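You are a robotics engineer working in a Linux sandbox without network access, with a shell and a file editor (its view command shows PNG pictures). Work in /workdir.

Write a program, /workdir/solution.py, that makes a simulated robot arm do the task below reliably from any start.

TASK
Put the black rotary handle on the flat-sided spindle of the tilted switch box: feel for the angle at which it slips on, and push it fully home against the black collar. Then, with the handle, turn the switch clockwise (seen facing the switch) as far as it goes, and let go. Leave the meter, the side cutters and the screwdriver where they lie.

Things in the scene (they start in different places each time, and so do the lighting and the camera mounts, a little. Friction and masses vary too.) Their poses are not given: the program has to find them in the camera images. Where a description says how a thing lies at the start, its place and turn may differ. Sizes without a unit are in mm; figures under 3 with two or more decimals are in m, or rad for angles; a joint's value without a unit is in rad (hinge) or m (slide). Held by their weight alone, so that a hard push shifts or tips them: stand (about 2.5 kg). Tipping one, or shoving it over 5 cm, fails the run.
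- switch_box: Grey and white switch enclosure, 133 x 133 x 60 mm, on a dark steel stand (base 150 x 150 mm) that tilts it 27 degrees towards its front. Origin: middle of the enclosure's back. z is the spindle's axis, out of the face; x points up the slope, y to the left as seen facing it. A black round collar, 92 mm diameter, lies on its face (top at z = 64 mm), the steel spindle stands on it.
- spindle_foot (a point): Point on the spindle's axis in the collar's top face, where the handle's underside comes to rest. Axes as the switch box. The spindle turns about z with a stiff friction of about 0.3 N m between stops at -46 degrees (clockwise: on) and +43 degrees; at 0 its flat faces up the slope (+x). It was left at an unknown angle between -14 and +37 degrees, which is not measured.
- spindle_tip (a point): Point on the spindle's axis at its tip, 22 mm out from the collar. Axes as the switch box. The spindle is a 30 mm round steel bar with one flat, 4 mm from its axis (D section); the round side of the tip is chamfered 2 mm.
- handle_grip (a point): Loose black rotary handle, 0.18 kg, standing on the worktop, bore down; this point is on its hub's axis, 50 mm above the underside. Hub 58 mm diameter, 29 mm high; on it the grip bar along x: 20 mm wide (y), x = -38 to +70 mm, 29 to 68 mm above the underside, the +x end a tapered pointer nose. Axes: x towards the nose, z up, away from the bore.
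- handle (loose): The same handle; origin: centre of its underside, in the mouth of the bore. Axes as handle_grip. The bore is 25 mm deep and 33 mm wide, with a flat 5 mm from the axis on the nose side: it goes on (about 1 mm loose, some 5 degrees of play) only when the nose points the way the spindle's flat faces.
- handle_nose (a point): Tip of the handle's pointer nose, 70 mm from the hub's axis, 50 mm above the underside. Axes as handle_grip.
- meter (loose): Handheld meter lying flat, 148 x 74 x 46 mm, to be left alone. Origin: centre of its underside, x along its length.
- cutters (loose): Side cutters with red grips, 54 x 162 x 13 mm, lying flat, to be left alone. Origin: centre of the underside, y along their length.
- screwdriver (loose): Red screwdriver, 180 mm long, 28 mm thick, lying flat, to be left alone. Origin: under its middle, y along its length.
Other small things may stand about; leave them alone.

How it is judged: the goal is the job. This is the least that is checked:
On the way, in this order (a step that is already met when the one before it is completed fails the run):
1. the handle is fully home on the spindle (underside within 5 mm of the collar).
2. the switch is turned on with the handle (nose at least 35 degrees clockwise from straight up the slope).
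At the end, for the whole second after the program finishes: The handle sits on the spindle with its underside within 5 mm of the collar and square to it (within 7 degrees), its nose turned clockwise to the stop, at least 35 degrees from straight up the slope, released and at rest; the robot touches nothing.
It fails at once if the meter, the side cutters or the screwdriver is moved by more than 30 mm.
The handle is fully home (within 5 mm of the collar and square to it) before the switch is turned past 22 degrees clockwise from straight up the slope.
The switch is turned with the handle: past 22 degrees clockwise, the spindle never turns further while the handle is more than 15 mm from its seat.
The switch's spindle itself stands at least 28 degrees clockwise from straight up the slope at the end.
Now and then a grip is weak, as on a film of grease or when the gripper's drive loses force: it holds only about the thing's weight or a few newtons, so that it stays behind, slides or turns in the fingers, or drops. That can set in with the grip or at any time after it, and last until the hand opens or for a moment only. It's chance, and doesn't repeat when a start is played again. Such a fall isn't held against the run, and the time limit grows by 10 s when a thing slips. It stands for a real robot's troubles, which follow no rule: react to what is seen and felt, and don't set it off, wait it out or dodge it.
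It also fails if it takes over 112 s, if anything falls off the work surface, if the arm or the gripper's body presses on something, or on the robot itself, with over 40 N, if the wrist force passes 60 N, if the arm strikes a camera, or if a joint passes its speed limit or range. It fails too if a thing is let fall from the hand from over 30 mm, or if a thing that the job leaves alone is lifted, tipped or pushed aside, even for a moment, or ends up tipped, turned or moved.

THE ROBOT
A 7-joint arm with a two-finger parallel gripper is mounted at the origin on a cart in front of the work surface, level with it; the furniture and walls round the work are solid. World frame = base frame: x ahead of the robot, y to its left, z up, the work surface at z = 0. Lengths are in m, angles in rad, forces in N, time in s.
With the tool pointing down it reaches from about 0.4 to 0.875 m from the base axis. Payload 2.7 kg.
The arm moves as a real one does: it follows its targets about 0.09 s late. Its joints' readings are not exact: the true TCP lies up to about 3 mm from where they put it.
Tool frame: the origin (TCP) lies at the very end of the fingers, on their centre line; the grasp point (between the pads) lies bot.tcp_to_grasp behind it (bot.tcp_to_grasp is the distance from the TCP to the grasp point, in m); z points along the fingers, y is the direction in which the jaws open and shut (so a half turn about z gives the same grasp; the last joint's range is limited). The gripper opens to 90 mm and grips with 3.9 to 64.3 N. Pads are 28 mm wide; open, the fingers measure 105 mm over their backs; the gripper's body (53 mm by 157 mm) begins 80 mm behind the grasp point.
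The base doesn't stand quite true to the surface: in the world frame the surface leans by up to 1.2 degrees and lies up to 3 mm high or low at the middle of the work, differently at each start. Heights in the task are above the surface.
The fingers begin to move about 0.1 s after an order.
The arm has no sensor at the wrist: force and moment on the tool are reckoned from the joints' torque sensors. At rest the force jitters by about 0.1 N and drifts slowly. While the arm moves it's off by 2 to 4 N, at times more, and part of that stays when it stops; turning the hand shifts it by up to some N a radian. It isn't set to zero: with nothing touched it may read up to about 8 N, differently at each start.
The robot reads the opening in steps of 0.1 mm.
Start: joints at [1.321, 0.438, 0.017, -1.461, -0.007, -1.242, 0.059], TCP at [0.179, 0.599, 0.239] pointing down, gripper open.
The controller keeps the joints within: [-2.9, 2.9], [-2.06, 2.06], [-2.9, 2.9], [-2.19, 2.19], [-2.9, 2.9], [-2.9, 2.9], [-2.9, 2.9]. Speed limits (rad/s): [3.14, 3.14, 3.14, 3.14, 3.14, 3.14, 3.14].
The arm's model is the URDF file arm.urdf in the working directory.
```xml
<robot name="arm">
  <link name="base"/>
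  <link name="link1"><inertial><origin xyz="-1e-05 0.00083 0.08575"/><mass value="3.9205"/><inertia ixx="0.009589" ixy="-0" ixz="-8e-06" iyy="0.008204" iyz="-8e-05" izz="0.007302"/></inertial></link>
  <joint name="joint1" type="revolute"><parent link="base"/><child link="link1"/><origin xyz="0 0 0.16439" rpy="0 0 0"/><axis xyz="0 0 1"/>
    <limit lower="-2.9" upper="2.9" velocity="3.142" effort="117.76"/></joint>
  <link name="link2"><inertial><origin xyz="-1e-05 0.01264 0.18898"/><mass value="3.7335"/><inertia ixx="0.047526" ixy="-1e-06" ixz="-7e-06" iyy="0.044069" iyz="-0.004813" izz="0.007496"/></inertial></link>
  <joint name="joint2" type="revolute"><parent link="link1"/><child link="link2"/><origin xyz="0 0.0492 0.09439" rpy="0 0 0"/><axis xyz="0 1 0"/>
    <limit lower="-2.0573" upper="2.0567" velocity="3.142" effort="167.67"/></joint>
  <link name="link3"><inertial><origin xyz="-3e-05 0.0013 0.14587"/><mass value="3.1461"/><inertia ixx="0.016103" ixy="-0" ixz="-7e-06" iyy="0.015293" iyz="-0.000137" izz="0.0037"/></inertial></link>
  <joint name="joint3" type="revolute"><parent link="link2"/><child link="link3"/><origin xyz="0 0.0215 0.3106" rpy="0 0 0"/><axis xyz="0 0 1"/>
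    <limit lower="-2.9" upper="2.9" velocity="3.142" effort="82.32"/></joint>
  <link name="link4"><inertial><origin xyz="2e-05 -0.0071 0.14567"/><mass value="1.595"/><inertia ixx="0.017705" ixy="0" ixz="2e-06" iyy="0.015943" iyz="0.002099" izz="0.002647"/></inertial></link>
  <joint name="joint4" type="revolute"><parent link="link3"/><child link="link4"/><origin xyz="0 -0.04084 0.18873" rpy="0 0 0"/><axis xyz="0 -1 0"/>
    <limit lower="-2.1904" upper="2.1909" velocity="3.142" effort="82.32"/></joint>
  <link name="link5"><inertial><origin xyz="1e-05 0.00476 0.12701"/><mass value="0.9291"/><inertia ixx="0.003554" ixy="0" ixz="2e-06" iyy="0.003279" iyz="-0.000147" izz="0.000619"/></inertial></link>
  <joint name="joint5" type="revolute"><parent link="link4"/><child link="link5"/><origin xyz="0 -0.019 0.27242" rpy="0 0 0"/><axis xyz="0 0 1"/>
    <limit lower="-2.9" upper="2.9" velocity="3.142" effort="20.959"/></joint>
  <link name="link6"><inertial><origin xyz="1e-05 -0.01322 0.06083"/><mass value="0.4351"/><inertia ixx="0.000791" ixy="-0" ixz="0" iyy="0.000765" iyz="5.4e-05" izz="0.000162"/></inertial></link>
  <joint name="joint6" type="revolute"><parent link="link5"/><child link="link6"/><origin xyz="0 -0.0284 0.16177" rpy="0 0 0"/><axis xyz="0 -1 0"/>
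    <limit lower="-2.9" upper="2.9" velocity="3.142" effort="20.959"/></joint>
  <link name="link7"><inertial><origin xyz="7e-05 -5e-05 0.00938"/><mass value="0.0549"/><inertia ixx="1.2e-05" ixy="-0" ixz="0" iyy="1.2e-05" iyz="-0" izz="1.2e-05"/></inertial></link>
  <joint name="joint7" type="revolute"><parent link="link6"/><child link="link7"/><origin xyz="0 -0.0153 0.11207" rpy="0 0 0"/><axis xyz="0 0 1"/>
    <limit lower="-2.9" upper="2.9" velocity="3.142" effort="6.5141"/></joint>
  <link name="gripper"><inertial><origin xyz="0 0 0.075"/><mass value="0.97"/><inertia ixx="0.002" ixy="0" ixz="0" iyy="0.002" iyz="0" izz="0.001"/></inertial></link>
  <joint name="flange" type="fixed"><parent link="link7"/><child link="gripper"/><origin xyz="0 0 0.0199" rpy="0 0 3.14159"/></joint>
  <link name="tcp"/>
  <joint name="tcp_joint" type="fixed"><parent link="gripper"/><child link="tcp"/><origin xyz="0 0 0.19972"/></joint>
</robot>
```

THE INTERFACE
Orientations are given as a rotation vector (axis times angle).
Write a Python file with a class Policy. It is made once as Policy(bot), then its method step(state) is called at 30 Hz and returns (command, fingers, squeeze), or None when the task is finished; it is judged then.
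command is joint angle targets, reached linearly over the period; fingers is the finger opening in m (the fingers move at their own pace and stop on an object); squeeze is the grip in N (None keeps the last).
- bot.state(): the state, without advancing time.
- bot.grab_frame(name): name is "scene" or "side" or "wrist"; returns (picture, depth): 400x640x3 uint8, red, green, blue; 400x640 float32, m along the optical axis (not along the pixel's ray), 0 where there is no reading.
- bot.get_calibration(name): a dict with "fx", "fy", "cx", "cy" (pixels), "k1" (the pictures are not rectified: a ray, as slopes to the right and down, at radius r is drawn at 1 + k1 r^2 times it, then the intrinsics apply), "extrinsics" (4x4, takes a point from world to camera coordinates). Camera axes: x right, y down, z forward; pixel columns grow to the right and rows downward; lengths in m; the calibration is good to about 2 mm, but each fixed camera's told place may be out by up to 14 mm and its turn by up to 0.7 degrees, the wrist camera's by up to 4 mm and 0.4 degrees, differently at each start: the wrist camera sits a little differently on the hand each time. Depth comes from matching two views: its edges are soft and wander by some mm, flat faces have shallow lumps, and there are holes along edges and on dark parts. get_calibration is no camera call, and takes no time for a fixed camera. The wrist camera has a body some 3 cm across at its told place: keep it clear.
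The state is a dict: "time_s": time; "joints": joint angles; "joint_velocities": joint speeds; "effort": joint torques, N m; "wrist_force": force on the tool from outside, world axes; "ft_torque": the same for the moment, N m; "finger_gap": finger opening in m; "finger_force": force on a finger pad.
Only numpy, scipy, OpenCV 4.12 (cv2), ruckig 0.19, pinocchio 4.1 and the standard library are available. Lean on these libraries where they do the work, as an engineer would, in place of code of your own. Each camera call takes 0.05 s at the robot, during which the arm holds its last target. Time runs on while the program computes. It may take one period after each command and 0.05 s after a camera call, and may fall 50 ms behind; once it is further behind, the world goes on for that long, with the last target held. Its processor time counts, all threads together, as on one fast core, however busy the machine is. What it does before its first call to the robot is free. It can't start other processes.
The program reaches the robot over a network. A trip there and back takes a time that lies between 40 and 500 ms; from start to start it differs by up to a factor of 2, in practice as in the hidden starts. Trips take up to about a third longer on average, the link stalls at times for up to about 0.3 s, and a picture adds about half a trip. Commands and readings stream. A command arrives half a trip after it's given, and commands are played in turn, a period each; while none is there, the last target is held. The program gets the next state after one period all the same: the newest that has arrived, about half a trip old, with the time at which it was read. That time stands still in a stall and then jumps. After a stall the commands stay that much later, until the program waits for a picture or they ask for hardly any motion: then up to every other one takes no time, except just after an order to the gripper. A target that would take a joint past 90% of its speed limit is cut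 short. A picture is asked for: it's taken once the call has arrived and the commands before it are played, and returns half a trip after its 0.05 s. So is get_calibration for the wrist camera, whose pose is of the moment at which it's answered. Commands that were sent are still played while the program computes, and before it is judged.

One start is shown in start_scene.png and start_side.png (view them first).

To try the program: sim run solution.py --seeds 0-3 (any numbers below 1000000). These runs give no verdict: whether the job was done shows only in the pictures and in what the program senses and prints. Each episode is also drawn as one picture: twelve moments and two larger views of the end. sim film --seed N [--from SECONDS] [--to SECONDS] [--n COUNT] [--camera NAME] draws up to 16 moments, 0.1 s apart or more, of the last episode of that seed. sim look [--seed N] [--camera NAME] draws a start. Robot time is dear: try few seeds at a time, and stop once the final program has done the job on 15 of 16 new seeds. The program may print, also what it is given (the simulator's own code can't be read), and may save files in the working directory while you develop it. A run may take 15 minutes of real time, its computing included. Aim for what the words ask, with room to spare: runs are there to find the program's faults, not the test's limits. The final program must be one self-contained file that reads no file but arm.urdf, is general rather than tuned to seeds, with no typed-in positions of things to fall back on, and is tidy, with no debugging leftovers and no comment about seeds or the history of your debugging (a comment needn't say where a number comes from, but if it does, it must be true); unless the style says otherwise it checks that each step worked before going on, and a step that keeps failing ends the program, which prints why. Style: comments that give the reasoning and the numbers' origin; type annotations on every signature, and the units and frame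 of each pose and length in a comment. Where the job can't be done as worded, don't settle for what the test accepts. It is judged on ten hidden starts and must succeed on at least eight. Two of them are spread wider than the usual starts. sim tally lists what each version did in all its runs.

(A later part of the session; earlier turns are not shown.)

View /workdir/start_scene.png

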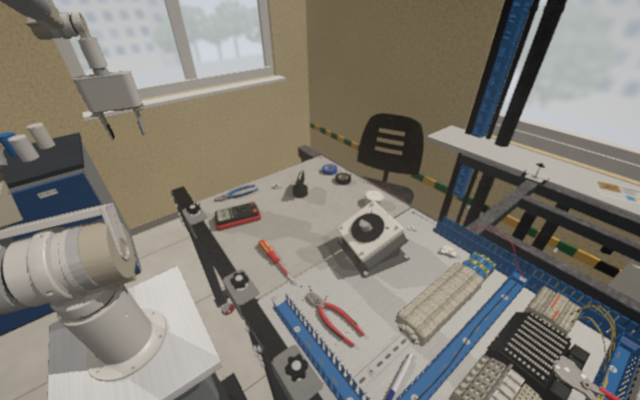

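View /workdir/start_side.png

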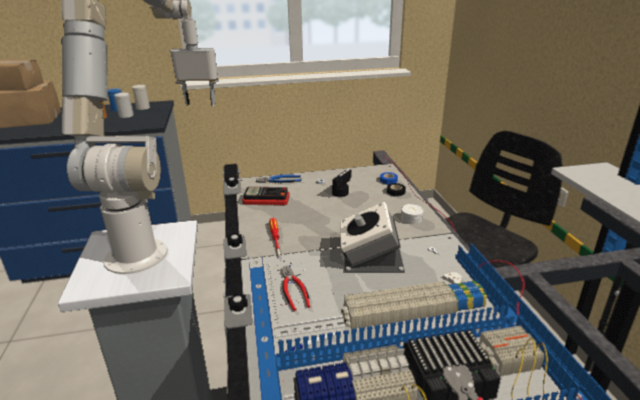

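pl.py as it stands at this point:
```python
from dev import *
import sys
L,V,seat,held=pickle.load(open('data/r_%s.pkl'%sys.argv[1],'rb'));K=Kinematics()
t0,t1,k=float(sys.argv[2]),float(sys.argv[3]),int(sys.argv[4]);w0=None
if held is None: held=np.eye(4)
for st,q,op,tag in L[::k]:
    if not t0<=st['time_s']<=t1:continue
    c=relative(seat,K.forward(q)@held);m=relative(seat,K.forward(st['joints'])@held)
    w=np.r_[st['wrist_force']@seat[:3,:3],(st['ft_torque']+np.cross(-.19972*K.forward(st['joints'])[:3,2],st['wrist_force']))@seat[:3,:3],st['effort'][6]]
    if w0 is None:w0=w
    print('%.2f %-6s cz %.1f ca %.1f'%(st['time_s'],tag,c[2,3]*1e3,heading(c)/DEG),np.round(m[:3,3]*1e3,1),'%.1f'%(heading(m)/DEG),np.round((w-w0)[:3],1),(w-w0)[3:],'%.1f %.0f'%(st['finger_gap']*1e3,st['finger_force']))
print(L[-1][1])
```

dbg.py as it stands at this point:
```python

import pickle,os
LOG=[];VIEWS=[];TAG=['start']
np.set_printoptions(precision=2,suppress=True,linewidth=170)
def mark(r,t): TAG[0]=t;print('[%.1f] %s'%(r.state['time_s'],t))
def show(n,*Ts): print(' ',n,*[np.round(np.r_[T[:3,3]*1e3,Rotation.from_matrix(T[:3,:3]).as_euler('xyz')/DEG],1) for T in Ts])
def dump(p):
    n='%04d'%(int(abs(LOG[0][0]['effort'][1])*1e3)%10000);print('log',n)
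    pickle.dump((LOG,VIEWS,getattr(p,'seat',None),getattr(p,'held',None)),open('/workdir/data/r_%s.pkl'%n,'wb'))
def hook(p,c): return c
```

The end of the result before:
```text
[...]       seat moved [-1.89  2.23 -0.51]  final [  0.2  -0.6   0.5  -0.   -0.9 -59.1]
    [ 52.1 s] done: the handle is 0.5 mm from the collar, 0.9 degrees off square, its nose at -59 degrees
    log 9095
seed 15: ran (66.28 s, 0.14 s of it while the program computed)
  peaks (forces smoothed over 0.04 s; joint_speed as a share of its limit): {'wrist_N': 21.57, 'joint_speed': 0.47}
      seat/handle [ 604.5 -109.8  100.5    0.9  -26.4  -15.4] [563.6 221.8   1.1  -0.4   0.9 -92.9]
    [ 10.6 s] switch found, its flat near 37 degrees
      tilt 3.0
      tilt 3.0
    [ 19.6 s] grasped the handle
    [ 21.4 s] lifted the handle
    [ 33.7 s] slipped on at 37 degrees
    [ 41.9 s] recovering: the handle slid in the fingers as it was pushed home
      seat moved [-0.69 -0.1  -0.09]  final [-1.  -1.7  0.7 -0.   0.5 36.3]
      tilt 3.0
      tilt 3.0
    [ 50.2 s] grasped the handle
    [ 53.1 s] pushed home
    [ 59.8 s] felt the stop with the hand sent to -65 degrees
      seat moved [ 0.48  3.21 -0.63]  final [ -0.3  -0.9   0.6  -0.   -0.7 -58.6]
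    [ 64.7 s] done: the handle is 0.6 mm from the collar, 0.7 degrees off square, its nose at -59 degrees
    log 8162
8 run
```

```bash
cd /workdir; awk '/^seed (9|10|15):/{p=1} /log /{p=0} p' o.txt | grep -v tilt; grep drawn o.txt; python3 pl.py 1148 30 39 5;  python3 pl.py 7901 25 30 4; python3 pl.py 9095 40 50 8; sim film --seed 9 --from 31 --to 47 --n 16 --camera side
```

```text
seed 9: ran (81.53 s, 0.24 s of it while the program computed)
  peaks (forces smoothed over 0.04 s; joint_speed as a share of its limit): {'wrist_N': 16.59, 'joint_speed': 0.47}
  printed:
      seat/handle [609.2 217.9 101.4  -0.5 -26.2  12.2] [ 690.2 -185.3   -0.6    0.9   -0.2  144.1]
      cal [603.   223.13  98.84  -0.33  -1.99] 3 [8.39 8.01 8.3 ]
    [  9.2 s] switch found, its flat near 8 degrees
    [ 16.7 s] grasped the handle
      slip [-2.2  0.1 -1.3 -0.   2.3 -0.2] [ -26.7 -414.7  -90.6   19.8  -16.8  131.6]
    [ 18.1 s] recovering: the handle slid in the fingers as it was lifted
      slip [ 0.  -0.1 -0.  -0.  -0.1  0.1] [ -21.3 -413.6  -76.9   19.9  -19.1  131.1]
    [ 29.8 s] grasped the handle
      slip [-0.1  0.1 -0.1 -0.   0.1 -0.1] [ -27.9 -414.1  -88.5   20.1  -18.8  130.8]
    [ 31.2 s] lifted the handle
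      seat moved [-0.59  0.9   0.04]  slip [-8.9 -0.  -1.1 -0.   6.9 -0.1] [-8.  -1.7 54.2  0.   6.8  8.2]
    [ 36.5 s] recovering: the handle has swung too far in the fingers to be put on
      slip [-5.  -0.  -0.8  0.   3.8  0.1] [ -18.5 -418.6  -79.3   19.6  -15.3  132.2]
    [ 54.2 s] grasped the handle
      slip [ 0.1  0.  -0.  -0.  -0.  -0. ] [ -27.6 -414.9  -88.5   20.   -18.9  130.8]
    [ 55.6 s] lifted the handle
      seat moved [-0.   -0.14  0.  ]  slip [-0.1  0.   0.1 -0.   0.1 -0. ] [ 0.1  0.6 55.4  0.   0.   8.3]
      seat moved [ 0.5  -0.77  0.12]  slip [ 0.2  0.  -0.  -0.  -0.1 -0. ] [ 0.1  1.3 28.5  0.  -0.1  8.3]
      seat moved [-0.17  0.25  0.02]  slip [-0.1  0.  -0.   0.   0.1  0.1] [ 0.1 -0.   2.6  0.   0.   8.4]
    [ 67.6 s] slipped on at 8 degrees
      seat moved [0.03 0.01 0.  ]  slip [-0.1 -0.   0.1 -0.   0.1  0. ] [-0.7  0.   0.6 -0.   0.1  8.4]
    [ 70.4 s] pushed home
    [ 75.8 s] felt the stop with the hand sent to -63 degrees
      seat moved [0.63 0.61 0.02]  final [  0.2  -1.2   0.5  -0.   -0.5 -57.5]
    [ 80.0 s] done: the handle is 0.5 mm from the collar, 0.5 degrees off square, its nose at -58 degrees
seed 10: ran (47.4 s, 0.18 s of it while the program computed)
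  peaks (forces smoothed over 0.04 s; joint_speed as a share of its limit): {'wrist_N': 14.66, 'joint_speed': 0.47}
  printed:
      seat/handle [ 632.2 -171.5   99.     0.3  -25.9  -12.1] [566.5  71.   -2.5   1.2  -0.   65.6]
      cal [ 626.87 -175.22   97.05    2.02    3.24] 3 [36.63 35.24 35.35]
    [  9.8 s] switch found, its flat near 35 degrees
    [ 17.0 s] grasped the handle
      slip [-0.   0.  -0.1 -0.  -0.1 -0.1] [-131.7  225.   -34.1   26.6    5.5   79.1]
    [ 18.6 s] lifted the handle
      seat moved [-0.41 -1.43 -0.11]  slip [-0.1 -0.   0.1 -0.   0.1  0.1] [ 0.4  1.5 55.2  0.   0.1 35.4]
      seat moved [2.96 1.08 0.7 ]  slip [-0.  0.  0. -0.  0. -0.] [-2.4 -0.4 28.1  0.   0.  35.3]
    [ 26.3 s] touched the spindle's tip, feeling for the fit
      seat moved [-1.79  0.03 -0.42]  slip [-0.1 -0.1 -0.1 -0.   0.1  0.1] [ 1.6  0.   3.   0.   0.1 36.8]
    [ 30.3 s] slipped on at 37 degrees
      seat moved [ 1.79  0.21 -0.92]  slip [-0.   0.   0.1 -0.   0.1 -0.1] [ 1.7 -0.   0.7 -0.2 -0.1 36.8]
    [ 34.7 s] pushed home
    [ 41.7 s] felt the stop with the hand sent to -66 degrees
      seat moved [-0.57  0.19  0.15]  final [ -0.   -0.3   0.6  -0.1  -1.7 -59. ]
    [ 45.9 s] done: the handle is 0.6 mm from the collar, 1.7 degrees off square, its nose at -59 degrees
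seed 15: ran (66.28 s, 0.14 s of it while the program computed)
  peaks (forces smoothed over 0.04 s; joint_speed as a share of its limit): {'wrist_N': 21.57, 'joint_speed': 0.47}
  printed:
      seat/handle [ 604.5 -109.8  100.5    0.9  -26.4  -15.4] [563.6 221.8   1.1  -0.4   0.9 -92.9]
      cal [ 598.45 -113.21   97.68    0.37    4.28] 3 [38.59 35.96 36.59]
    [ 10.6 s] switch found, its flat near 37 degrees
    [ 19.6 s] grasped the handle
      slip [ 0.  -0.1  0.   0.  -0.   0. ] [-144.7  307.3  -27.6  -25.8    5.7  -78.9]
    [ 21.4 s] lifted the handle
      seat moved [-0.63 -1.1   0.12]  slip [-1.6  0.1 -0.2 -0.   1.2 -0. ] [-0.8  0.2 54.6 -0.   1.3 36.5]
      seat moved [0.73 1.06 0.33]  slip [ 0. -0. -0.  0. -0. -0.] [-0.1 -0.7 28.5 -0.  -0.  36.6]
      seat moved [0.21 0.12 0.02]  slip [-0.3  0.  -0.1 -0.   0.2 -0. ] [-0.7 -0.3  2.4  0.   0.2 36.5]
    [ 33.7 s] slipped on at 37 degrees
      seat moved [ 0.09 -0.01  0.01]  slip [-1.   0.  10.4  0.   0.1  0.2] [-0.8 -0.8  0.7 -0.   0.1 36.7]
    [ 41.9 s] recovering: the handle slid in the fingers as it was pushed home
      seat moved [-0.69 -0.1  -0.09]  final [-1.  -1.7  0.7 -0.   0.5 36.3]
    [ 50.2 s] grasped the handle
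      seat moved [0.65 0.13 0.1 ]  slip [-0.2 -0.   0.1 -0.   0.2 -0.1] [ 1.6 -0.5  0.7 -0.1  0.1 36.1]
    [ 53.1 s] pushed home
    [ 59.8 s] felt the stop with the hand sent to -65 degrees
      seat moved [ 0.48  3.21 -0.63]  final [ -0.3  -0.9   0.6  -0.   -0.7 -58.6]
    [ 64.7 s] done: the handle is 0.6 mm from the collar, 0.7 degrees off square, its nose at -59 degrees
seed 8 drawn, picture: /workdir/pics/film_30_8.png
seed 9 drawn, picture: /workdir/pics/film_30_9.png
seed 10 drawn, picture: /workdir/pics/film_30_10.png
seed 11 drawn, picture: /workdir/pics/film_30_11.png
seed 12 drawn, picture: /workdir/pics/film_30_12.png
seed 13 drawn, picture: /workdir/pics/film_30_13.png
seed 14 drawn, picture: /workdir/pics/film_30_14.png
seed 15 drawn, picture: /workdir/pics/film_30_15.png
30.10 slipped cz 2.4 ca 30.7 [-0.5 -0.3  1.9] 30.7 [0. 0. 0.] [0. 0. 0. 0.] 19.8 50
30.27 slipped cz 2.4 ca 30.7 [-0.5 -0.3  1.9] 30.7 [-0.1  0.  -0.1] [ 0.   -0.01  0.02 -0.02] 19.8 50
31.02 pushed cz 3.0 ca 30.7 [-0.5 -0.3  1.9] 30.7 [-0.1  0.1  0.1] [-0.02 -0.02  0.04  0.01] 19.8 50
31.19 pushed cz 3.4 ca 29.6 [-0.5 -0.3  1.9] 30.7 [-0.2  0.3 -0. ] [-0.06 -0.04  0.05 -0.01] 19.8 50
31.36 pushed cz 3.7 ca 26.2 [-0.5 -0.3  1.9] 30.7 [-0.1 -0.   0. ] [0.02 0.01 0.07 0.1 ] 19.8 50
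31.52 pushed cz 4.0 ca 21.3 [-0.5 -0.8  1.9] 29.7 [ 2.   1.3 13.3] [ 0.35 -0.04  0.18  0.32] 19.8 50
31.69 pushed cz 4.1 ca 16.3 [-0.4 -0.5  1.9] 26.3 [ 4.8  1.9 10.7] [ 0.36 -0.07  0.51  0.59] 19.8 50
31.86 pushed cz 4.1 ca 11.3 [0.4 0.4 1.9] 21.4 [5.8 2.7 8.3] [ 0.58 -0.11  0.64  0.76] 19.8 50
32.02 pushed cz 4.1 ca 6.3 [1.3 0.6 1.9] 16.4 [6.  1.3 7. ] [ 0.8  -0.15  0.74  0.94] 19.8 50
32.19 pushed cz 4.1 ca 1.3 [1.5 0.4 1.9] 11.4 [ 1.6 -0.6  3. ] [0.59 0.11 0.89 0.99] 19.8 50
32.36 pushed cz 4.1 ca -3.7 [1.5 0.3 1.9] 6.6 [ 2.1 -1.7  5.2] [0.82 0.13 0.95 1.06] 19.8 50
32.52 pushed cz 4.1 ca -8.6 [1.5 0.2 1.9] 1.9 [ 1.9 -1.6  4.2] [0.48 0.21 1.2  1.15] 19.8 50
32.69 pushed cz 4.1 ca -13.6 [1.5 0.1 1.9] -3.3 [ 3.  -1.4  4.9] [0.41 0.55 1.2  1.16] 19.8 50
32.86 pushed cz 4.1 ca -18.6 [ 1.5 -0.1  1.9] -8.3 [ 2. -2.  5.] [0.46 0.14 1.48 1.43] 19.8 50
33.02 pushed cz 4.1 ca -23.6 [ 1.4 -0.2  1.9] -13.3 [ 2.  -3.1  5.3] [0.76 0.19 1.38 1.4 ] 19.8 50
33.18 pushed cz 4.1 ca -28.6 [ 1.4 -0.3  1.9] -18.0 [ 2.3 -3.7  4.9] [0.82 0.4  1.43 1.44] 19.8 50
33.36 pushed cz 4.1 ca -33.6 [ 1.5 -0.2  1.8] -23.3 [ 2.3 -2.4  1.4] [0.56 0.35 1.56 1.52] 19.8 50
33.52 pushed cz 4.1 ca -38.6 [ 1.6 -0.2  1.7] -28.3 [ 2.5 -3.2  3.8] [0.59 0.29 1.62 1.61] 19.8 50
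33.69 pushed cz 4.1 ca -43.4 [ 1.5 -0.3  1.7] -33.3 [ 2.6 -3.1  3.5] [0.42 0.52 1.77 1.65] 19.8 50
33.86 pushed cz 4.1 ca -46.9 [ 1.4 -0.4  1.7] -38.3 [ 3.6 -3.9  3.8] [0.5  0.9  1.83 1.66] 19.8 50
34.02 pushed cz 4.1 ca -48.0 [ 1.3 -0.5  1.7] -43.0 [ 3.8 -4.1  4.2] [0.56 0.91 1.82 1.69] 19.8 50
34.19 pushed cz 4.1 ca -48.3 [ 1.3 -0.6  1.7] -46.3 [ 3.5 -3.8  3.8] [0.49 0.77 1.9  1.8 ] 19.8 50
34.36 pushed cz 4.1 ca -49.2 [ 1.2 -0.6  1.7] -47.3 [ 3.2 -3.9  4.4] [0.47 0.65 1.9  1.81] 19.8 50
34.52 pushed cz 4.1 ca -50.0 [ 1.5 -0.3  1.6] -47.8 [ 3.5 -3.4  2.9] [0.51 0.75 1.79 1.68] 19.8 50
34.69 pushed cz 4.1 ca -50.8 [ 1.5 -0.3  1.6] -48.6 [ 3.7 -3.3  2.6] [0.47 0.8  1.81 1.7 ] 19.8 50
34.85 pushed cz 4.1 ca -51.7 [ 1.4 -0.3  1.6] -49.4 [ 4.  -3.6  2.6] [0.55 0.92 1.83 1.67] 19.8 50
35.02 pushed cz 4.1 ca -52.5 [ 1.4 -0.4  1.6] -50.3 [ 3.8 -3.9  2.5] [0.62 0.84 1.76 1.66] 19.8 50
35.19 pushed cz 4.1 ca -53.3 [ 1.4 -0.4  1.6] -51.1 [ 3.9 -4.2  2.4] [0.71 0.98 1.73 1.64] 19.8 50
35.35 pushed cz 4.1 ca -54.2 [ 1.4 -0.4  1.6] -51.9 [ 3.7 -4.3  2.5] [0.72 0.91 1.72 1.65] 19.8 50
35.52 pushed cz 4.1 ca -55.0 [ 1.4 -0.4  1.6] -52.8 [ 3.7 -4.2  2.6] [0.65 0.95 1.78 1.7 ] 19.8 50
35.69 pushed cz 4.1 ca -55.8 [ 1.3 -0.4  1.6] -53.6 [ 4.  -3.9  2.6] [0.55 0.97 1.87 1.73] 19.8 50
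35.85 pushed cz 4.1 ca -56.7 [ 1.3 -0.4  1.6] -54.4 [ 4.1 -4.3  2.7] [0.64 1.06 1.83 1.68] 19.8 50
36.02 pushed cz 4.1 ca -57.5 [ 1.3 -0.4  1.6] -55.2 [ 3.9 -4.3  3. ] [0.62 0.95 1.81 1.74] 19.8 50
36.18 felt   cz 4.1 ca -57.4 [ 1.3 -0.4  1.6] -56.0 [ 3.6 -4.3  3.1] [0.58 0.85 1.84 1.79] 19.8 50
36.36 felt   cz 4.1 ca -55.4 [ 1.3 -0.4  1.6] -56.9 [ 3.8 -3.9  2.6] [0.48 0.92 1.94 1.83] 19.8 50
36.52 felt   cz 4.1 ca -53.8 [ 1.3 -0.4  1.6] -56.9 [ 4.  -3.8  2.7] [0.45 0.98 1.8  0.97] 19.8 50
36.69 felt   cz 4.1 ca -53.7 [ 1.1 -0.6  1.7] -55.5 [  5.5   4.1 -15.1] [0.45 1.22 1.65 0.77] 19.8 50
36.86 felt   cz 4.1 ca -53.7 [ 0.1 -1.5  2.8] -54.1 [  4.1   4.9 -16.6] [0.43 1.53 1.71 0.75] 19.8 50
37.02 felt   cz 4.1 ca -53.7 [ 0.  -1.5  2.9] -54.0 [  4.    5.4 -16.7] [0.45 1.58 1.71 0.71] 19.8 50
37.19 felt   cz 3.7 ca -53.7 [ 0.  -1.6  2.9] -53.9 [  4.2   4.5 -16.2] [0.48 1.63 1.68 0.68] 19.8 50
37.36 felt   cz 3.2 ca -53.7 [ 0.  -1.6  2.9] -53.9 [  4.2   4.7 -16.2] [0.5  1.62 1.67 0.68] 19.8 50
37.52 felt   cz 2.7 ca -53.7 [ 0.  -1.6  2.9] -53.9 [  4.4   4.8 -16.2] [0.43 1.65 1.7  0.73] 19.8 50
37.69 felt   cz 2.2 ca -53.7 [ 0.  -1.5  2.7] -53.9 [  3.7   3.2 -12.5] [0.51 1.69 1.67 0.68] 19.8 50
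37.86 felt   cz 1.7 ca -53.7 [-0.1 -1.5  2.2] -53.8 [  3.7   1.1 -12.8] [0.44 1.52 1.6  0.69] 19.8 50
38.02 felt   cz 1.3 ca -53.7 [-0.1 -1.4  1.8] -53.7 [ 3.2 -1.5 -9.2] [0.42 1.49 1.61 0.65] 19.8 50
38.19 felt   cz 1.3 ca -53.7 [-0.1 -1.4  1.7] -53.6 [ 2.6 -3.5 -3.7] [0.38 1.43 1.58 0.65] 19.8 50
38.35 felt   cz 1.3 ca -53.7 [-0.  -1.3  1.6] -53.6 [  4.1  -0.4 -11.9] [0.32 1.46 1.6  0.63] 20.6 0
38.52 felt   cz 1.3 ca -53.7 [-0.2 -1.2  1.1] -53.6 [  4.2  -1.  -11.4] [0.4  1.35 1.56 0.6 ] 38.6 0
38.69 felt   cz 1.3 ca -53.7 [-0.5 -0.6  1.1] -53.5 [  4.3  -1.3 -11.6] [0.55 1.45 1.49 0.58] 49.5 0
38.86 felt   cz 5.9 ca -53.7 [-0.6 -0.3  1.2] -53.5 [  4.3  -1.4 -11.8] [0.59 1.45 1.46 0.55] 50.0 0
[ 0.31  0.14  0.   -2.04  0.13 -0.59  1.28]
25.10 thread cz 24.3 ca 35.4 [ 1.4 -0.  26. ] 35.3 [0. 0. 0.] [0. 0. 0. 0.] 19.8 50
25.23 thread cz 23.8 ca 35.4 [ 1.2  0.3 25.1] 35.3 [ 0.2  0.  -0.2] [0.   0.04 0.06 0.07] 19.8 50
25.37 thread cz 23.2 ca 35.4 [ 1.1  0.3 24.6] 35.4 [ 0.6 -0.2 -0.2] [0.02 0.16 0.09 0.1 ] 19.8 50
25.49 thread cz 22.7 ca 35.4 [ 1.   0.3 24.1] 35.4 [0.5 0.2 0.1] [-0.08  0.13  0.08 -0.01] 19.8 50
25.63 thread cz 22.2 ca 35.4 [ 0.9  0.3 23.5] 35.3 [ 0.6  0.3 -0.2] [-0.08  0.17  0.1   0.04] 19.8 50
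25.77 thread cz 21.6 ca 35.4 [ 1.4  0.3 23.1] 35.4 [ 0.4  0.  -0.3] [ 0.01  0.09  0.03 -0.11] 19.8 50
25.90 thread cz 21.1 ca 35.4 [ 1.7  0.3 22.7] 35.3 [-0.1  0.2  0. ] [-0.07  0.02  0.01 -0.21] 19.8 50
26.03 thread cz 20.6 ca 35.4 [ 1.5  0.1 22.2] 35.4 [-0.3  0.3  1.7] [-0.18  0.15  0.05 -0.2 ] 19.8 50
26.16 thread cz 20.0 ca 35.4 [ 1.3  0.1 21.8] 35.4 [-0.8 -0.   3.4] [-0.15  0.27  0.08 -0.26] 19.8 50
26.29 thread cz 19.5 ca 35.4 [ 1.1  0.  21.3] 35.4 [-1.7 -0.2  6.4] [-0.19  0.39  0.11 -0.28] 19.8 50
26.43 touched cz 19.4 ca 36.4 [ 0.7  0.  20.7] 35.4 [-2.5 -1.2 -0.9] [-0.18  0.29  0.15 -0.31] 19.8 50
26.57 touched cz 19.3 ca 36.7 [ 0.4 -0.  19.6] 35.4 [-2.1 -0.9  1. ] [-0.19  0.55  0.18 -0.35] 19.8 50
26.70 touched cz 19.1 ca 36.7 [ 0.4 -0.  19.1] 35.6 [-2.9 -0.8  1.3] [-0.13  0.47  0.15 -0.51] 19.8 50
26.83 touched cz 18.9 ca 36.7 [ 0.4  0.  19. ] 36.5 [-3.6  0.3  0.5] [-0.17  0.45  0.12 -0.54] 19.8 50
26.97 touched cz 18.7 ca 36.7 [ 0.4  0.  19. ] 36.7 [-4.5  0.3  0.2] [-0.15  0.4   0.12 -0.55] 19.8 50
27.10 touched cz 18.4 ca 36.7 [ 0.5 -0.  19. ] 36.7 [-5.   0.3  0.4] [-0.13  0.41  0.11 -0.56] 19.8 50
27.23 touched cz 18.2 ca 36.7 [ 0.5 -0.  18.9] 36.7 [-4.7  0.   1.5] [-0.22  0.5   0.13 -0.5 ] 19.8 50
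27.37 touched cz 18.0 ca 36.7 [ 0.5 -0.1 18.6] 36.7 [-4.7 -0.9  2.2] [-0.26  0.45  0.13 -0.52] 19.8 50
27.50 touched cz 17.9 ca 36.7 [ 0.5 -0.1 18.3] 36.7 [-4.8 -1.   2.1] [-0.27  0.41  0.13 -0.51] 19.8 50
27.63 touched cz 17.7 ca 36.7 [ 0.5 -0.1 18.1] 36.7 [-4.4 -0.9  2.2] [-0.27  0.46  0.12 -0.49] 19.8 50
27.77 touched cz 17.6 ca 36.7 [ 0.5 -0.1 17.9] 36.7 [-4.5 -1.1  2.1] [-0.23  0.44  0.14 -0.52] 19.8 50
27.90 touched cz 17.4 ca 36.7 [ 0.5 -0.1 17.8] 36.7 [-4.4 -0.8  2.1] [-0.3   0.44  0.15 -0.47] 19.8 50
28.03 touched cz 17.3 ca 36.7 [ 0.4 -0.1 17.6] 36.7 [-4.4 -0.9  1.8] [-0.25  0.46  0.15 -0.49] 19.8 50
28.17 touched cz 16.8 ca 36.7 [ 0.4 -0.1 17.5] 36.8 [-4.1 -0.7  2.2] [-0.3   0.51  0.18 -0.43] 19.8 50
28.29 touched cz 15.2 ca 36.7 [ 0.4 -0.1 17.3] 36.8 [-4.1 -0.8  2.1] [-0.28  0.52  0.18 -0.43] 19.8 50
28.43 touched cz 13.6 ca 36.7 [ 0.4 -0.2 17.1] 36.8 [-4.3 -0.5  2. ] [-0.34  0.45  0.17 -0.46] 19.8 50
28.56 touched cz 12.0 ca 36.7 [ 0.5 -0.2 16.7] 36.9 [-5.1 -0.5  2.6] [-0.34  0.56  0.18 -0.47] 19.8 50
28.70 touched cz 10.4 ca 36.7 [ 0.4 -0.2 15. ] 36.9 [-4.7 -0.2  2.2] [-0.34  0.47  0.12 -0.47] 19.8 50
28.83 touched cz 8.8 ca 36.7 [ 0.4 -0.3 13.3] 37.0 [-4.1  0.3  2. ] [-0.37  0.38  0.11 -0.49] 19.8 50
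28.97 touched cz 7.2 ca 36.7 [ 0.4 -0.3 11.6] 37.0 [-3.8  0.8  1.5] [-0.31  0.29  0.09 -0.54] 19.8 50
29.10 touched cz 5.6 ca 36.7 [ 0.3 -0.4  9.9] 37.0 [-2.7  0.7  0.8] [-0.21  0.31  0.08 -0.49] 19.8 50
29.23 touched cz 4.0 ca 36.7 [ 0.3 -0.3  8.3] 36.9 [-2.6 -0.4  1.2] [-0.12  0.3   0.12 -0.52] 19.8 50
29.37 touched cz 4.0 ca 36.7 [ 0.3 -0.2  6.7] 36.8 [-2.9 -0.9  1.4] [-0.16  0.31  0.12 -0.54] 19.8 50
29.50 touched cz 4.0 ca 36.7 [ 0.3 -0.2  5.1] 36.8 [-2.9 -0.2  1.3] [-0.24  0.34  0.13 -0.51] 19.8 50
[-0.23  0.24 -0.   -1.97  0.02 -0.47  1.05]
40.02 slipped cz 1.5 ca 15.2 [ 1.9 -2.9  0.8] 15.2 [0. 0. 0.] [0. 0. 0. 0.] 19.8 50
40.29 slipped cz 1.5 ca 15.2 [ 2.  -2.9  0.8] 15.2 [-0.1  0.   0.1] [-0.03 -0.03 -0.02 -0.4 ] 19.8 50
41.34 pushed cz 2.2 ca 14.5 [ 2.  -2.9  0.8] 15.2 [-0.3  0.1  0.1] [-0.04 -0.06 -0.01 -0.5 ] 19.8 50
41.62 pushed cz 2.7 ca 8.8 [ 1.9 -3.   0.8] 15.3 [ 1.9  0.  -2.7] [ 0.   -0.07 -0.02 -0.5 ] 19.8 50
41.88 pushed cz 2.9 ca 0.9 [ 2.  -2.8  0.8] 12.7 [ 2.7  1.2 -3.5] [ 0.07 -0.11  0.06  0.21] 19.8 50
42.14 pushed cz 3.0 ca -7.0 [ 2.6 -2.4  0.9] 5.7 [  8.2   2.3 -13.5] [-0.02 -0.38  0.16  0.33] 19.8 50
42.42 pushed cz 2.5 ca -14.9 [ 3.  -2.2  1. ] -2.2 [  8.9   0.3 -10.3] [-0.27 -0.14  0.31  0.54] 19.8 50
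42.68 pushed cz 2.2 ca -22.8 [ 2.9 -2.2  1. ] -10.1 [ 8.6 -4.4 -6.5] [-0.53 -0.18  0.38  0.56] 19.9 50
42.95 pushed cz 2.3 ca -30.8 [ 2.7 -2.   1. ] -17.9 [ 7.4 -5.1 -1.3] [-0.79 -0.26  0.49  0.73] 19.9 50
43.22 pushed cz 2.8 ca -38.7 [ 2.6 -1.7  1. ] -25.8 [ 7.5 -6.5  1.1] [-0.71 -0.24  0.51  0.75] 19.9 50
43.48 pushed cz 3.0 ca -45.8 [ 2.4 -1.4  1. ] -33.7 [ 8.  -6.6  2.9] [-0.82 -0.16  0.53  0.77] 19.9 50
43.75 pushed cz 3.0 ca -48.0 [ 2.3 -1.1  1. ] -41.5 [ 8.3 -6.5  3. ] [-0.94 -0.01  0.52  0.71] 19.9 50
44.02 pushed cz 3.0 ca -49.0 [ 2.2 -1.   1. ] -46.4 [ 7.4 -7.1  3.7] [-0.99 -0.12  0.56  0.69] 19.9 50
44.28 pushed cz 3.0 ca -50.3 [ 2.2 -1.   1. ] -47.3 [ 7.3 -7.3  3.9] [-1.07 -0.05  0.56  0.73] 19.9 50
44.55 pushed cz 3.0 ca -51.7 [ 2.1 -1.   1. ] -48.6 [ 6.8 -7.8  3.7] [-1.15 -0.05  0.59  0.73] 19.9 50
44.82 pushed cz 3.0 ca -53.0 [ 2.1 -0.9  1. ] -50.0 [ 6.7 -5.6  1.6] [-1.06 -0.04  0.61  0.77] 19.9 50
45.08 pushed cz 3.0 ca -54.3 [ 2.1 -0.9  1. ] -51.3 [ 6.9 -6.1  1.9] [-1.26  0.06  0.61  0.82] 19.9 50
45.35 pushed cz 3.0 ca -55.7 [ 2.  -0.9  1. ] -52.6 [ 6.7 -6.4  2.6] [-1.31  0.09  0.63  0.78] 19.9 50
45.62 pushed cz 3.0 ca -57.0 [ 2.1 -0.8  1. ] -54.0 [ 6.6 -5.3  2.2] [-1.12  0.11  0.61  0.7 ] 19.9 50
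45.88 pushed cz 3.0 ca -58.3 [ 2.  -0.8  1. ] -55.3 [ 6.2 -5.8  2.8] [-1.15  0.13  0.62  0.78] 19.9 50
46.15 pushed cz 3.0 ca -59.7 [ 1.9 -0.8  0.9] -56.7 [ 5.7 -4.2  3.9] [-1.12  0.31  0.62  0.74] 19.9 50
46.42 pushed cz 3.0 ca -61.0 [ 1.9 -0.8  0.9] -58.0 [ 4.8 -4.3  4.4] [-1.12  0.25  0.63  0.79] 19.9 50
46.68 pushed cz 3.0 ca -62.3 [ 1.9 -0.7  0.9] -59.3 [ 4.9 -3.3  2. ] [-1.12  0.19  0.65  0.81] 19.9 50
46.95 pushed cz 3.0 ca -63.7 [ 1.9 -0.7  0.9] -60.7 [ 5.1 -4.8  1.6] [-1.11  0.17  0.67  0.83] 19.9 50
47.22 pushed cz 3.0 ca -65.0 [ 1.9 -0.6  0.9] -62.0 [ 5.5 -3.1 -0.3] [-1.01  0.12  0.77  0.92] 19.9 50
47.48 felt   cz 3.0 ca -65.4 [ 2.  -0.4  0.9] -63.2 [ 6.3 -0.6 -1.8] [-0.86  0.23  0.86  1.02] 19.9 50
47.75 felt   cz 3.0 ca -62.2 [ 2.1 -0.3  0.9] -64.4 [ 7.1  1.4 -3.1] [-0.76  0.28  0.98  1.15] 19.9 50
48.02 felt   cz 3.0 ca -61.7 [ 2.  -0.3  0.9] -63.3 [7.3 0.2 1.7] [-0.84  0.23  0.3  -0.31] 19.8 50
48.28 felt   cz 3.0 ca -61.7 [ 1.8 -0.3  0.9] -61.2 [4.5 0.4 7.9] [-0.76  0.36  0.18 -0.36] 19.8 50
48.55 felt   cz 2.7 ca -61.7 [ 1.8 -0.3  0.9] -61.1 [4.6 0.3 8.3] [-0.74  0.39  0.17 -0.36] 19.8 50
48.82 felt   cz 1.9 ca -61.7 [ 1.8 -0.3  0.9] -61.1 [4.3 0.3 8.3] [-0.73  0.32  0.19 -0.36] 19.8 50
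49.08 felt   cz 1.1 ca -61.7 [ 1.8 -0.3  0.9] -61.1 [4.5 0.3 8.3] [-0.73  0.37  0.16 -0.12] 19.8 50
49.35 felt   cz 0.3 ca -61.7 [ 1.8 -0.3  0.9] -61.1 [4.7 0.4 8.3] [-0.75  0.41  0.18  0.06] 19.8 50
49.62 felt   cz 0.2 ca -61.7 [ 1.8 -0.3  0.9] -61.1 [4.4 0.5 8.3] [-0.78  0.35  0.17  0.33] 19.8 50
49.88 felt   cz 0.2 ca -61.7 [ 1.  -0.2  0.3] -61.1 [  2.5   1.9 -13.4] [-0.23  0.48  0.17  0.29] 25.5 0
[ 0.39  0.17 -0.   -2.08 -0.19 -0.43  1.4 ]
picture: /workdir/pics/part_1_9.png
```

View /workdir/pics/part_1_9.png

```bash
cd /workdir; cat > st.py <<'E'
from dev import *
import sys
K=Kinematics()
for n in sys.argv[1:]:
    L,V,seat,held=pickle.load(open('data/r_%s.pkl'%n,'rb'));A=[];M=[]
    for st,q,op,tag in L:
        if tag in('pushed','felt','turned'):
            T=K.forward(st['joints']);A.append(heading(relative(seat,T@held))/DEG);M.append((st['ft_torque']+np.cross(-.19972*T[:3,2],st['wrist_force']))@seat[:3,2])
    k=np.argmin(A);A=np.array(A[:k]);M=np.array(M[:k]);m=[M[abs(A-a)<.5].mean() for a in range(-48,int(A.min()),-1)];print(n,np.array(m)-m[0],'%.1f'%A.min())
E
python3 st.py 6496 8899 7901 0473 1148 8901 9095 8162; sed -n '/def thread/,/def push_home/p' part3.py
```

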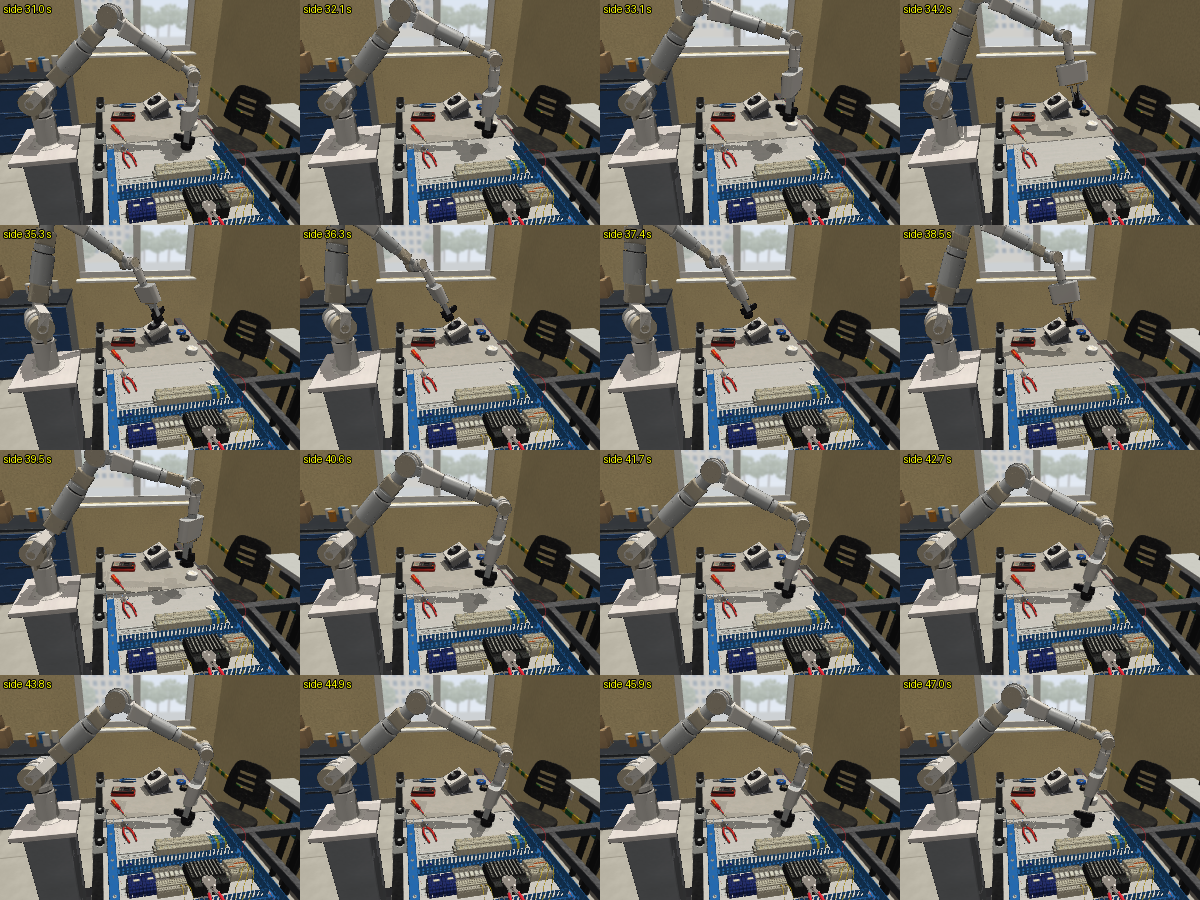

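```text
6496 [ 0.   -0.01 -0.01 -0.02 -0.02 -0.01  0.    0.01  0.01  0.02  0.05  0.04  0.04  0.11] -63.0
8899 [ 0.    0.01  0.02  0.05  0.05  0.03  0.01  0.01 -0.01 -0.03 -0.03 -0.03  0.02  0.17] -62.2
7901 [0.   0.15 0.2  0.2  0.21 0.16 0.2  0.2  0.19 0.17 0.17 0.17 0.17 0.17 0.21 0.3  0.36 0.4 ] -66.1
0473 [ 0.   -0.02 -0.04 -0.02 -0.02 -0.01 -0.01 -0.02 -0.03 -0.07 -0.09 -0.11 -0.12 -0.16 -0.17 -0.11 -0.04  0.04] -66.0
1148 [ 0.    0.   -0.02 -0.06 -0.09  0.01  0.05  0.02] -56.9
8901 [ 0.    0.   -0.01  0.01  0.   -0.01  0.02  0.04  0.07  0.09  0.12  0.13  0.15  0.3 ] -62.4
9095 [ 0.   -0.    0.02  0.03  0.05  0.04  0.03  0.04  0.03  0.03  0.05  0.08  0.06  0.09  0.18  0.29] -64.5
8162 [ 0.    0.03  0.09  0.07  0.07  0.06  0.02 -0.03 -0.06 -0.03 -0.01  0.03  0.06  0.08  0.18] -63.5
    def thread(self) -> Steps:
        """Get the bore on to the spindle: line up by sight, then find the fit by touch."""
        robot = self.robot
        for _ in range(3):
            for _ in range(3):  # a handle that has shifted is lined up and looked at again
                yield from self.holding(robot.glide(self.placing(self.flat, HOVER, LEAD)))
                if (yield from self.look_at_held()) < SLIP:
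                    break
            yield from robot.glide(self.placing(self.flat, HOVER - 0.004, LEAD))
            yield from robot.settle()
            TAG[0] = 'thread' #DBG
            free = robot.wrench
            entered = SPINDLE_LENGTH - 0.006  # m; a blocked handle is felt before it is sent there
            height = yield from self.press(free, HOVER - 0.004, entered, 0.004, LEAD)
            if height > entered:
                self.report("touched the spindle's tip, feeling for the fit")
                height = yield from self.feel_for_fit(free, height, entered)
            if height <= entered:
                yield from self.press(free, height, 0.003, 0.012)
                yield from self.look_at_held()
                if is_threaded(self.on_seat):
                    self.aloft = False
                    self.report(f"slipped on at {self.flat / DEG:.0f} degrees")
                    return
            yield from robot.glide(shift(*0.015 * self.seat[:3, 2]) @ robot.target, speed=0.05)
        raise Failure("the handle does not slip on to the spindle")

    def thrust(self, free: Array) -> float:
        """How hard (N) the handle presses along the spindle, given the wrench when it did not."""
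        return float((self.robot.wrench - free)[:3] @ self.seat[:3, 2])

    def press(self, free: Array, height: float, lowest: float, speed: float,
              lead: float = 0.0) -> Generator[None, None, float]:
        """Lower the handle from height to lowest (m, seat z) at speed (m/s), unless it is stopped.

        It stays off the axis by lead (m) towards its nose. Returns the height last ordered.
        """
        while height > lowest and self.thrust(free) < PRESS:
            if not self.robot.stalled:  # never press on without fresh readings
                height -= speed * PERIOD
            self.robot.aim(self.placing(self.flat, height, lead))
            yield
        return height

    def feel_for_fit(self, free: Array, height: float,
                     entered: float) -> Generator[None, None, float]:
        """Rock the handle on the spindle's tip under a light press until it sinks to entered.

        The rocking widens to the flat's whole range, while a small circling takes up any error in
        the centring. Heights are in m along the seat's z; returns the one last ordered.
        """
        turns = [self.flat, self.flat + 10 * DEG, self.flat - 10 * DEG,
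                 FLAT_RANGE[1] + 3 * DEG, FLAT_RANGE[0] - 3 * DEG, self.flat]
        turns = np.clip(turns, FLAT_RANGE[0] - 3 * DEG, FLAT_RANGE[1] + 3 * DEG)
        times = np.r_[0, np.cumsum(np.abs(np.diff(turns)))] / (10 * DEG)  # s, at 10 degrees/s
        clock = 0.0
        while clock < times[-1] and self.in_fingers:
            if not self.robot.stalled:
                thrust = self.thrust(free)
                height += GIVE * (thrust - PRESS) * PERIOD
                if thrust > PRESS / 2:  # once the handle gives way, stop rocking and follow it
                    clock += PERIOD
            self.flat = float(np.interp(clock, times, turns))
            radius, phase = min(0.001 * clock, 0.002), 2 * np.pi * clock / 1.3  # m, rad
            self.robot.aim(self.placing(self.flat, height, LEAD + radius * np.cos(phase),
                                        radius * np.sin(phase)))
            yield
            if height <= entered:
                break
        return height

    def push_home(self) -> Generator[None, None, Array]:
```

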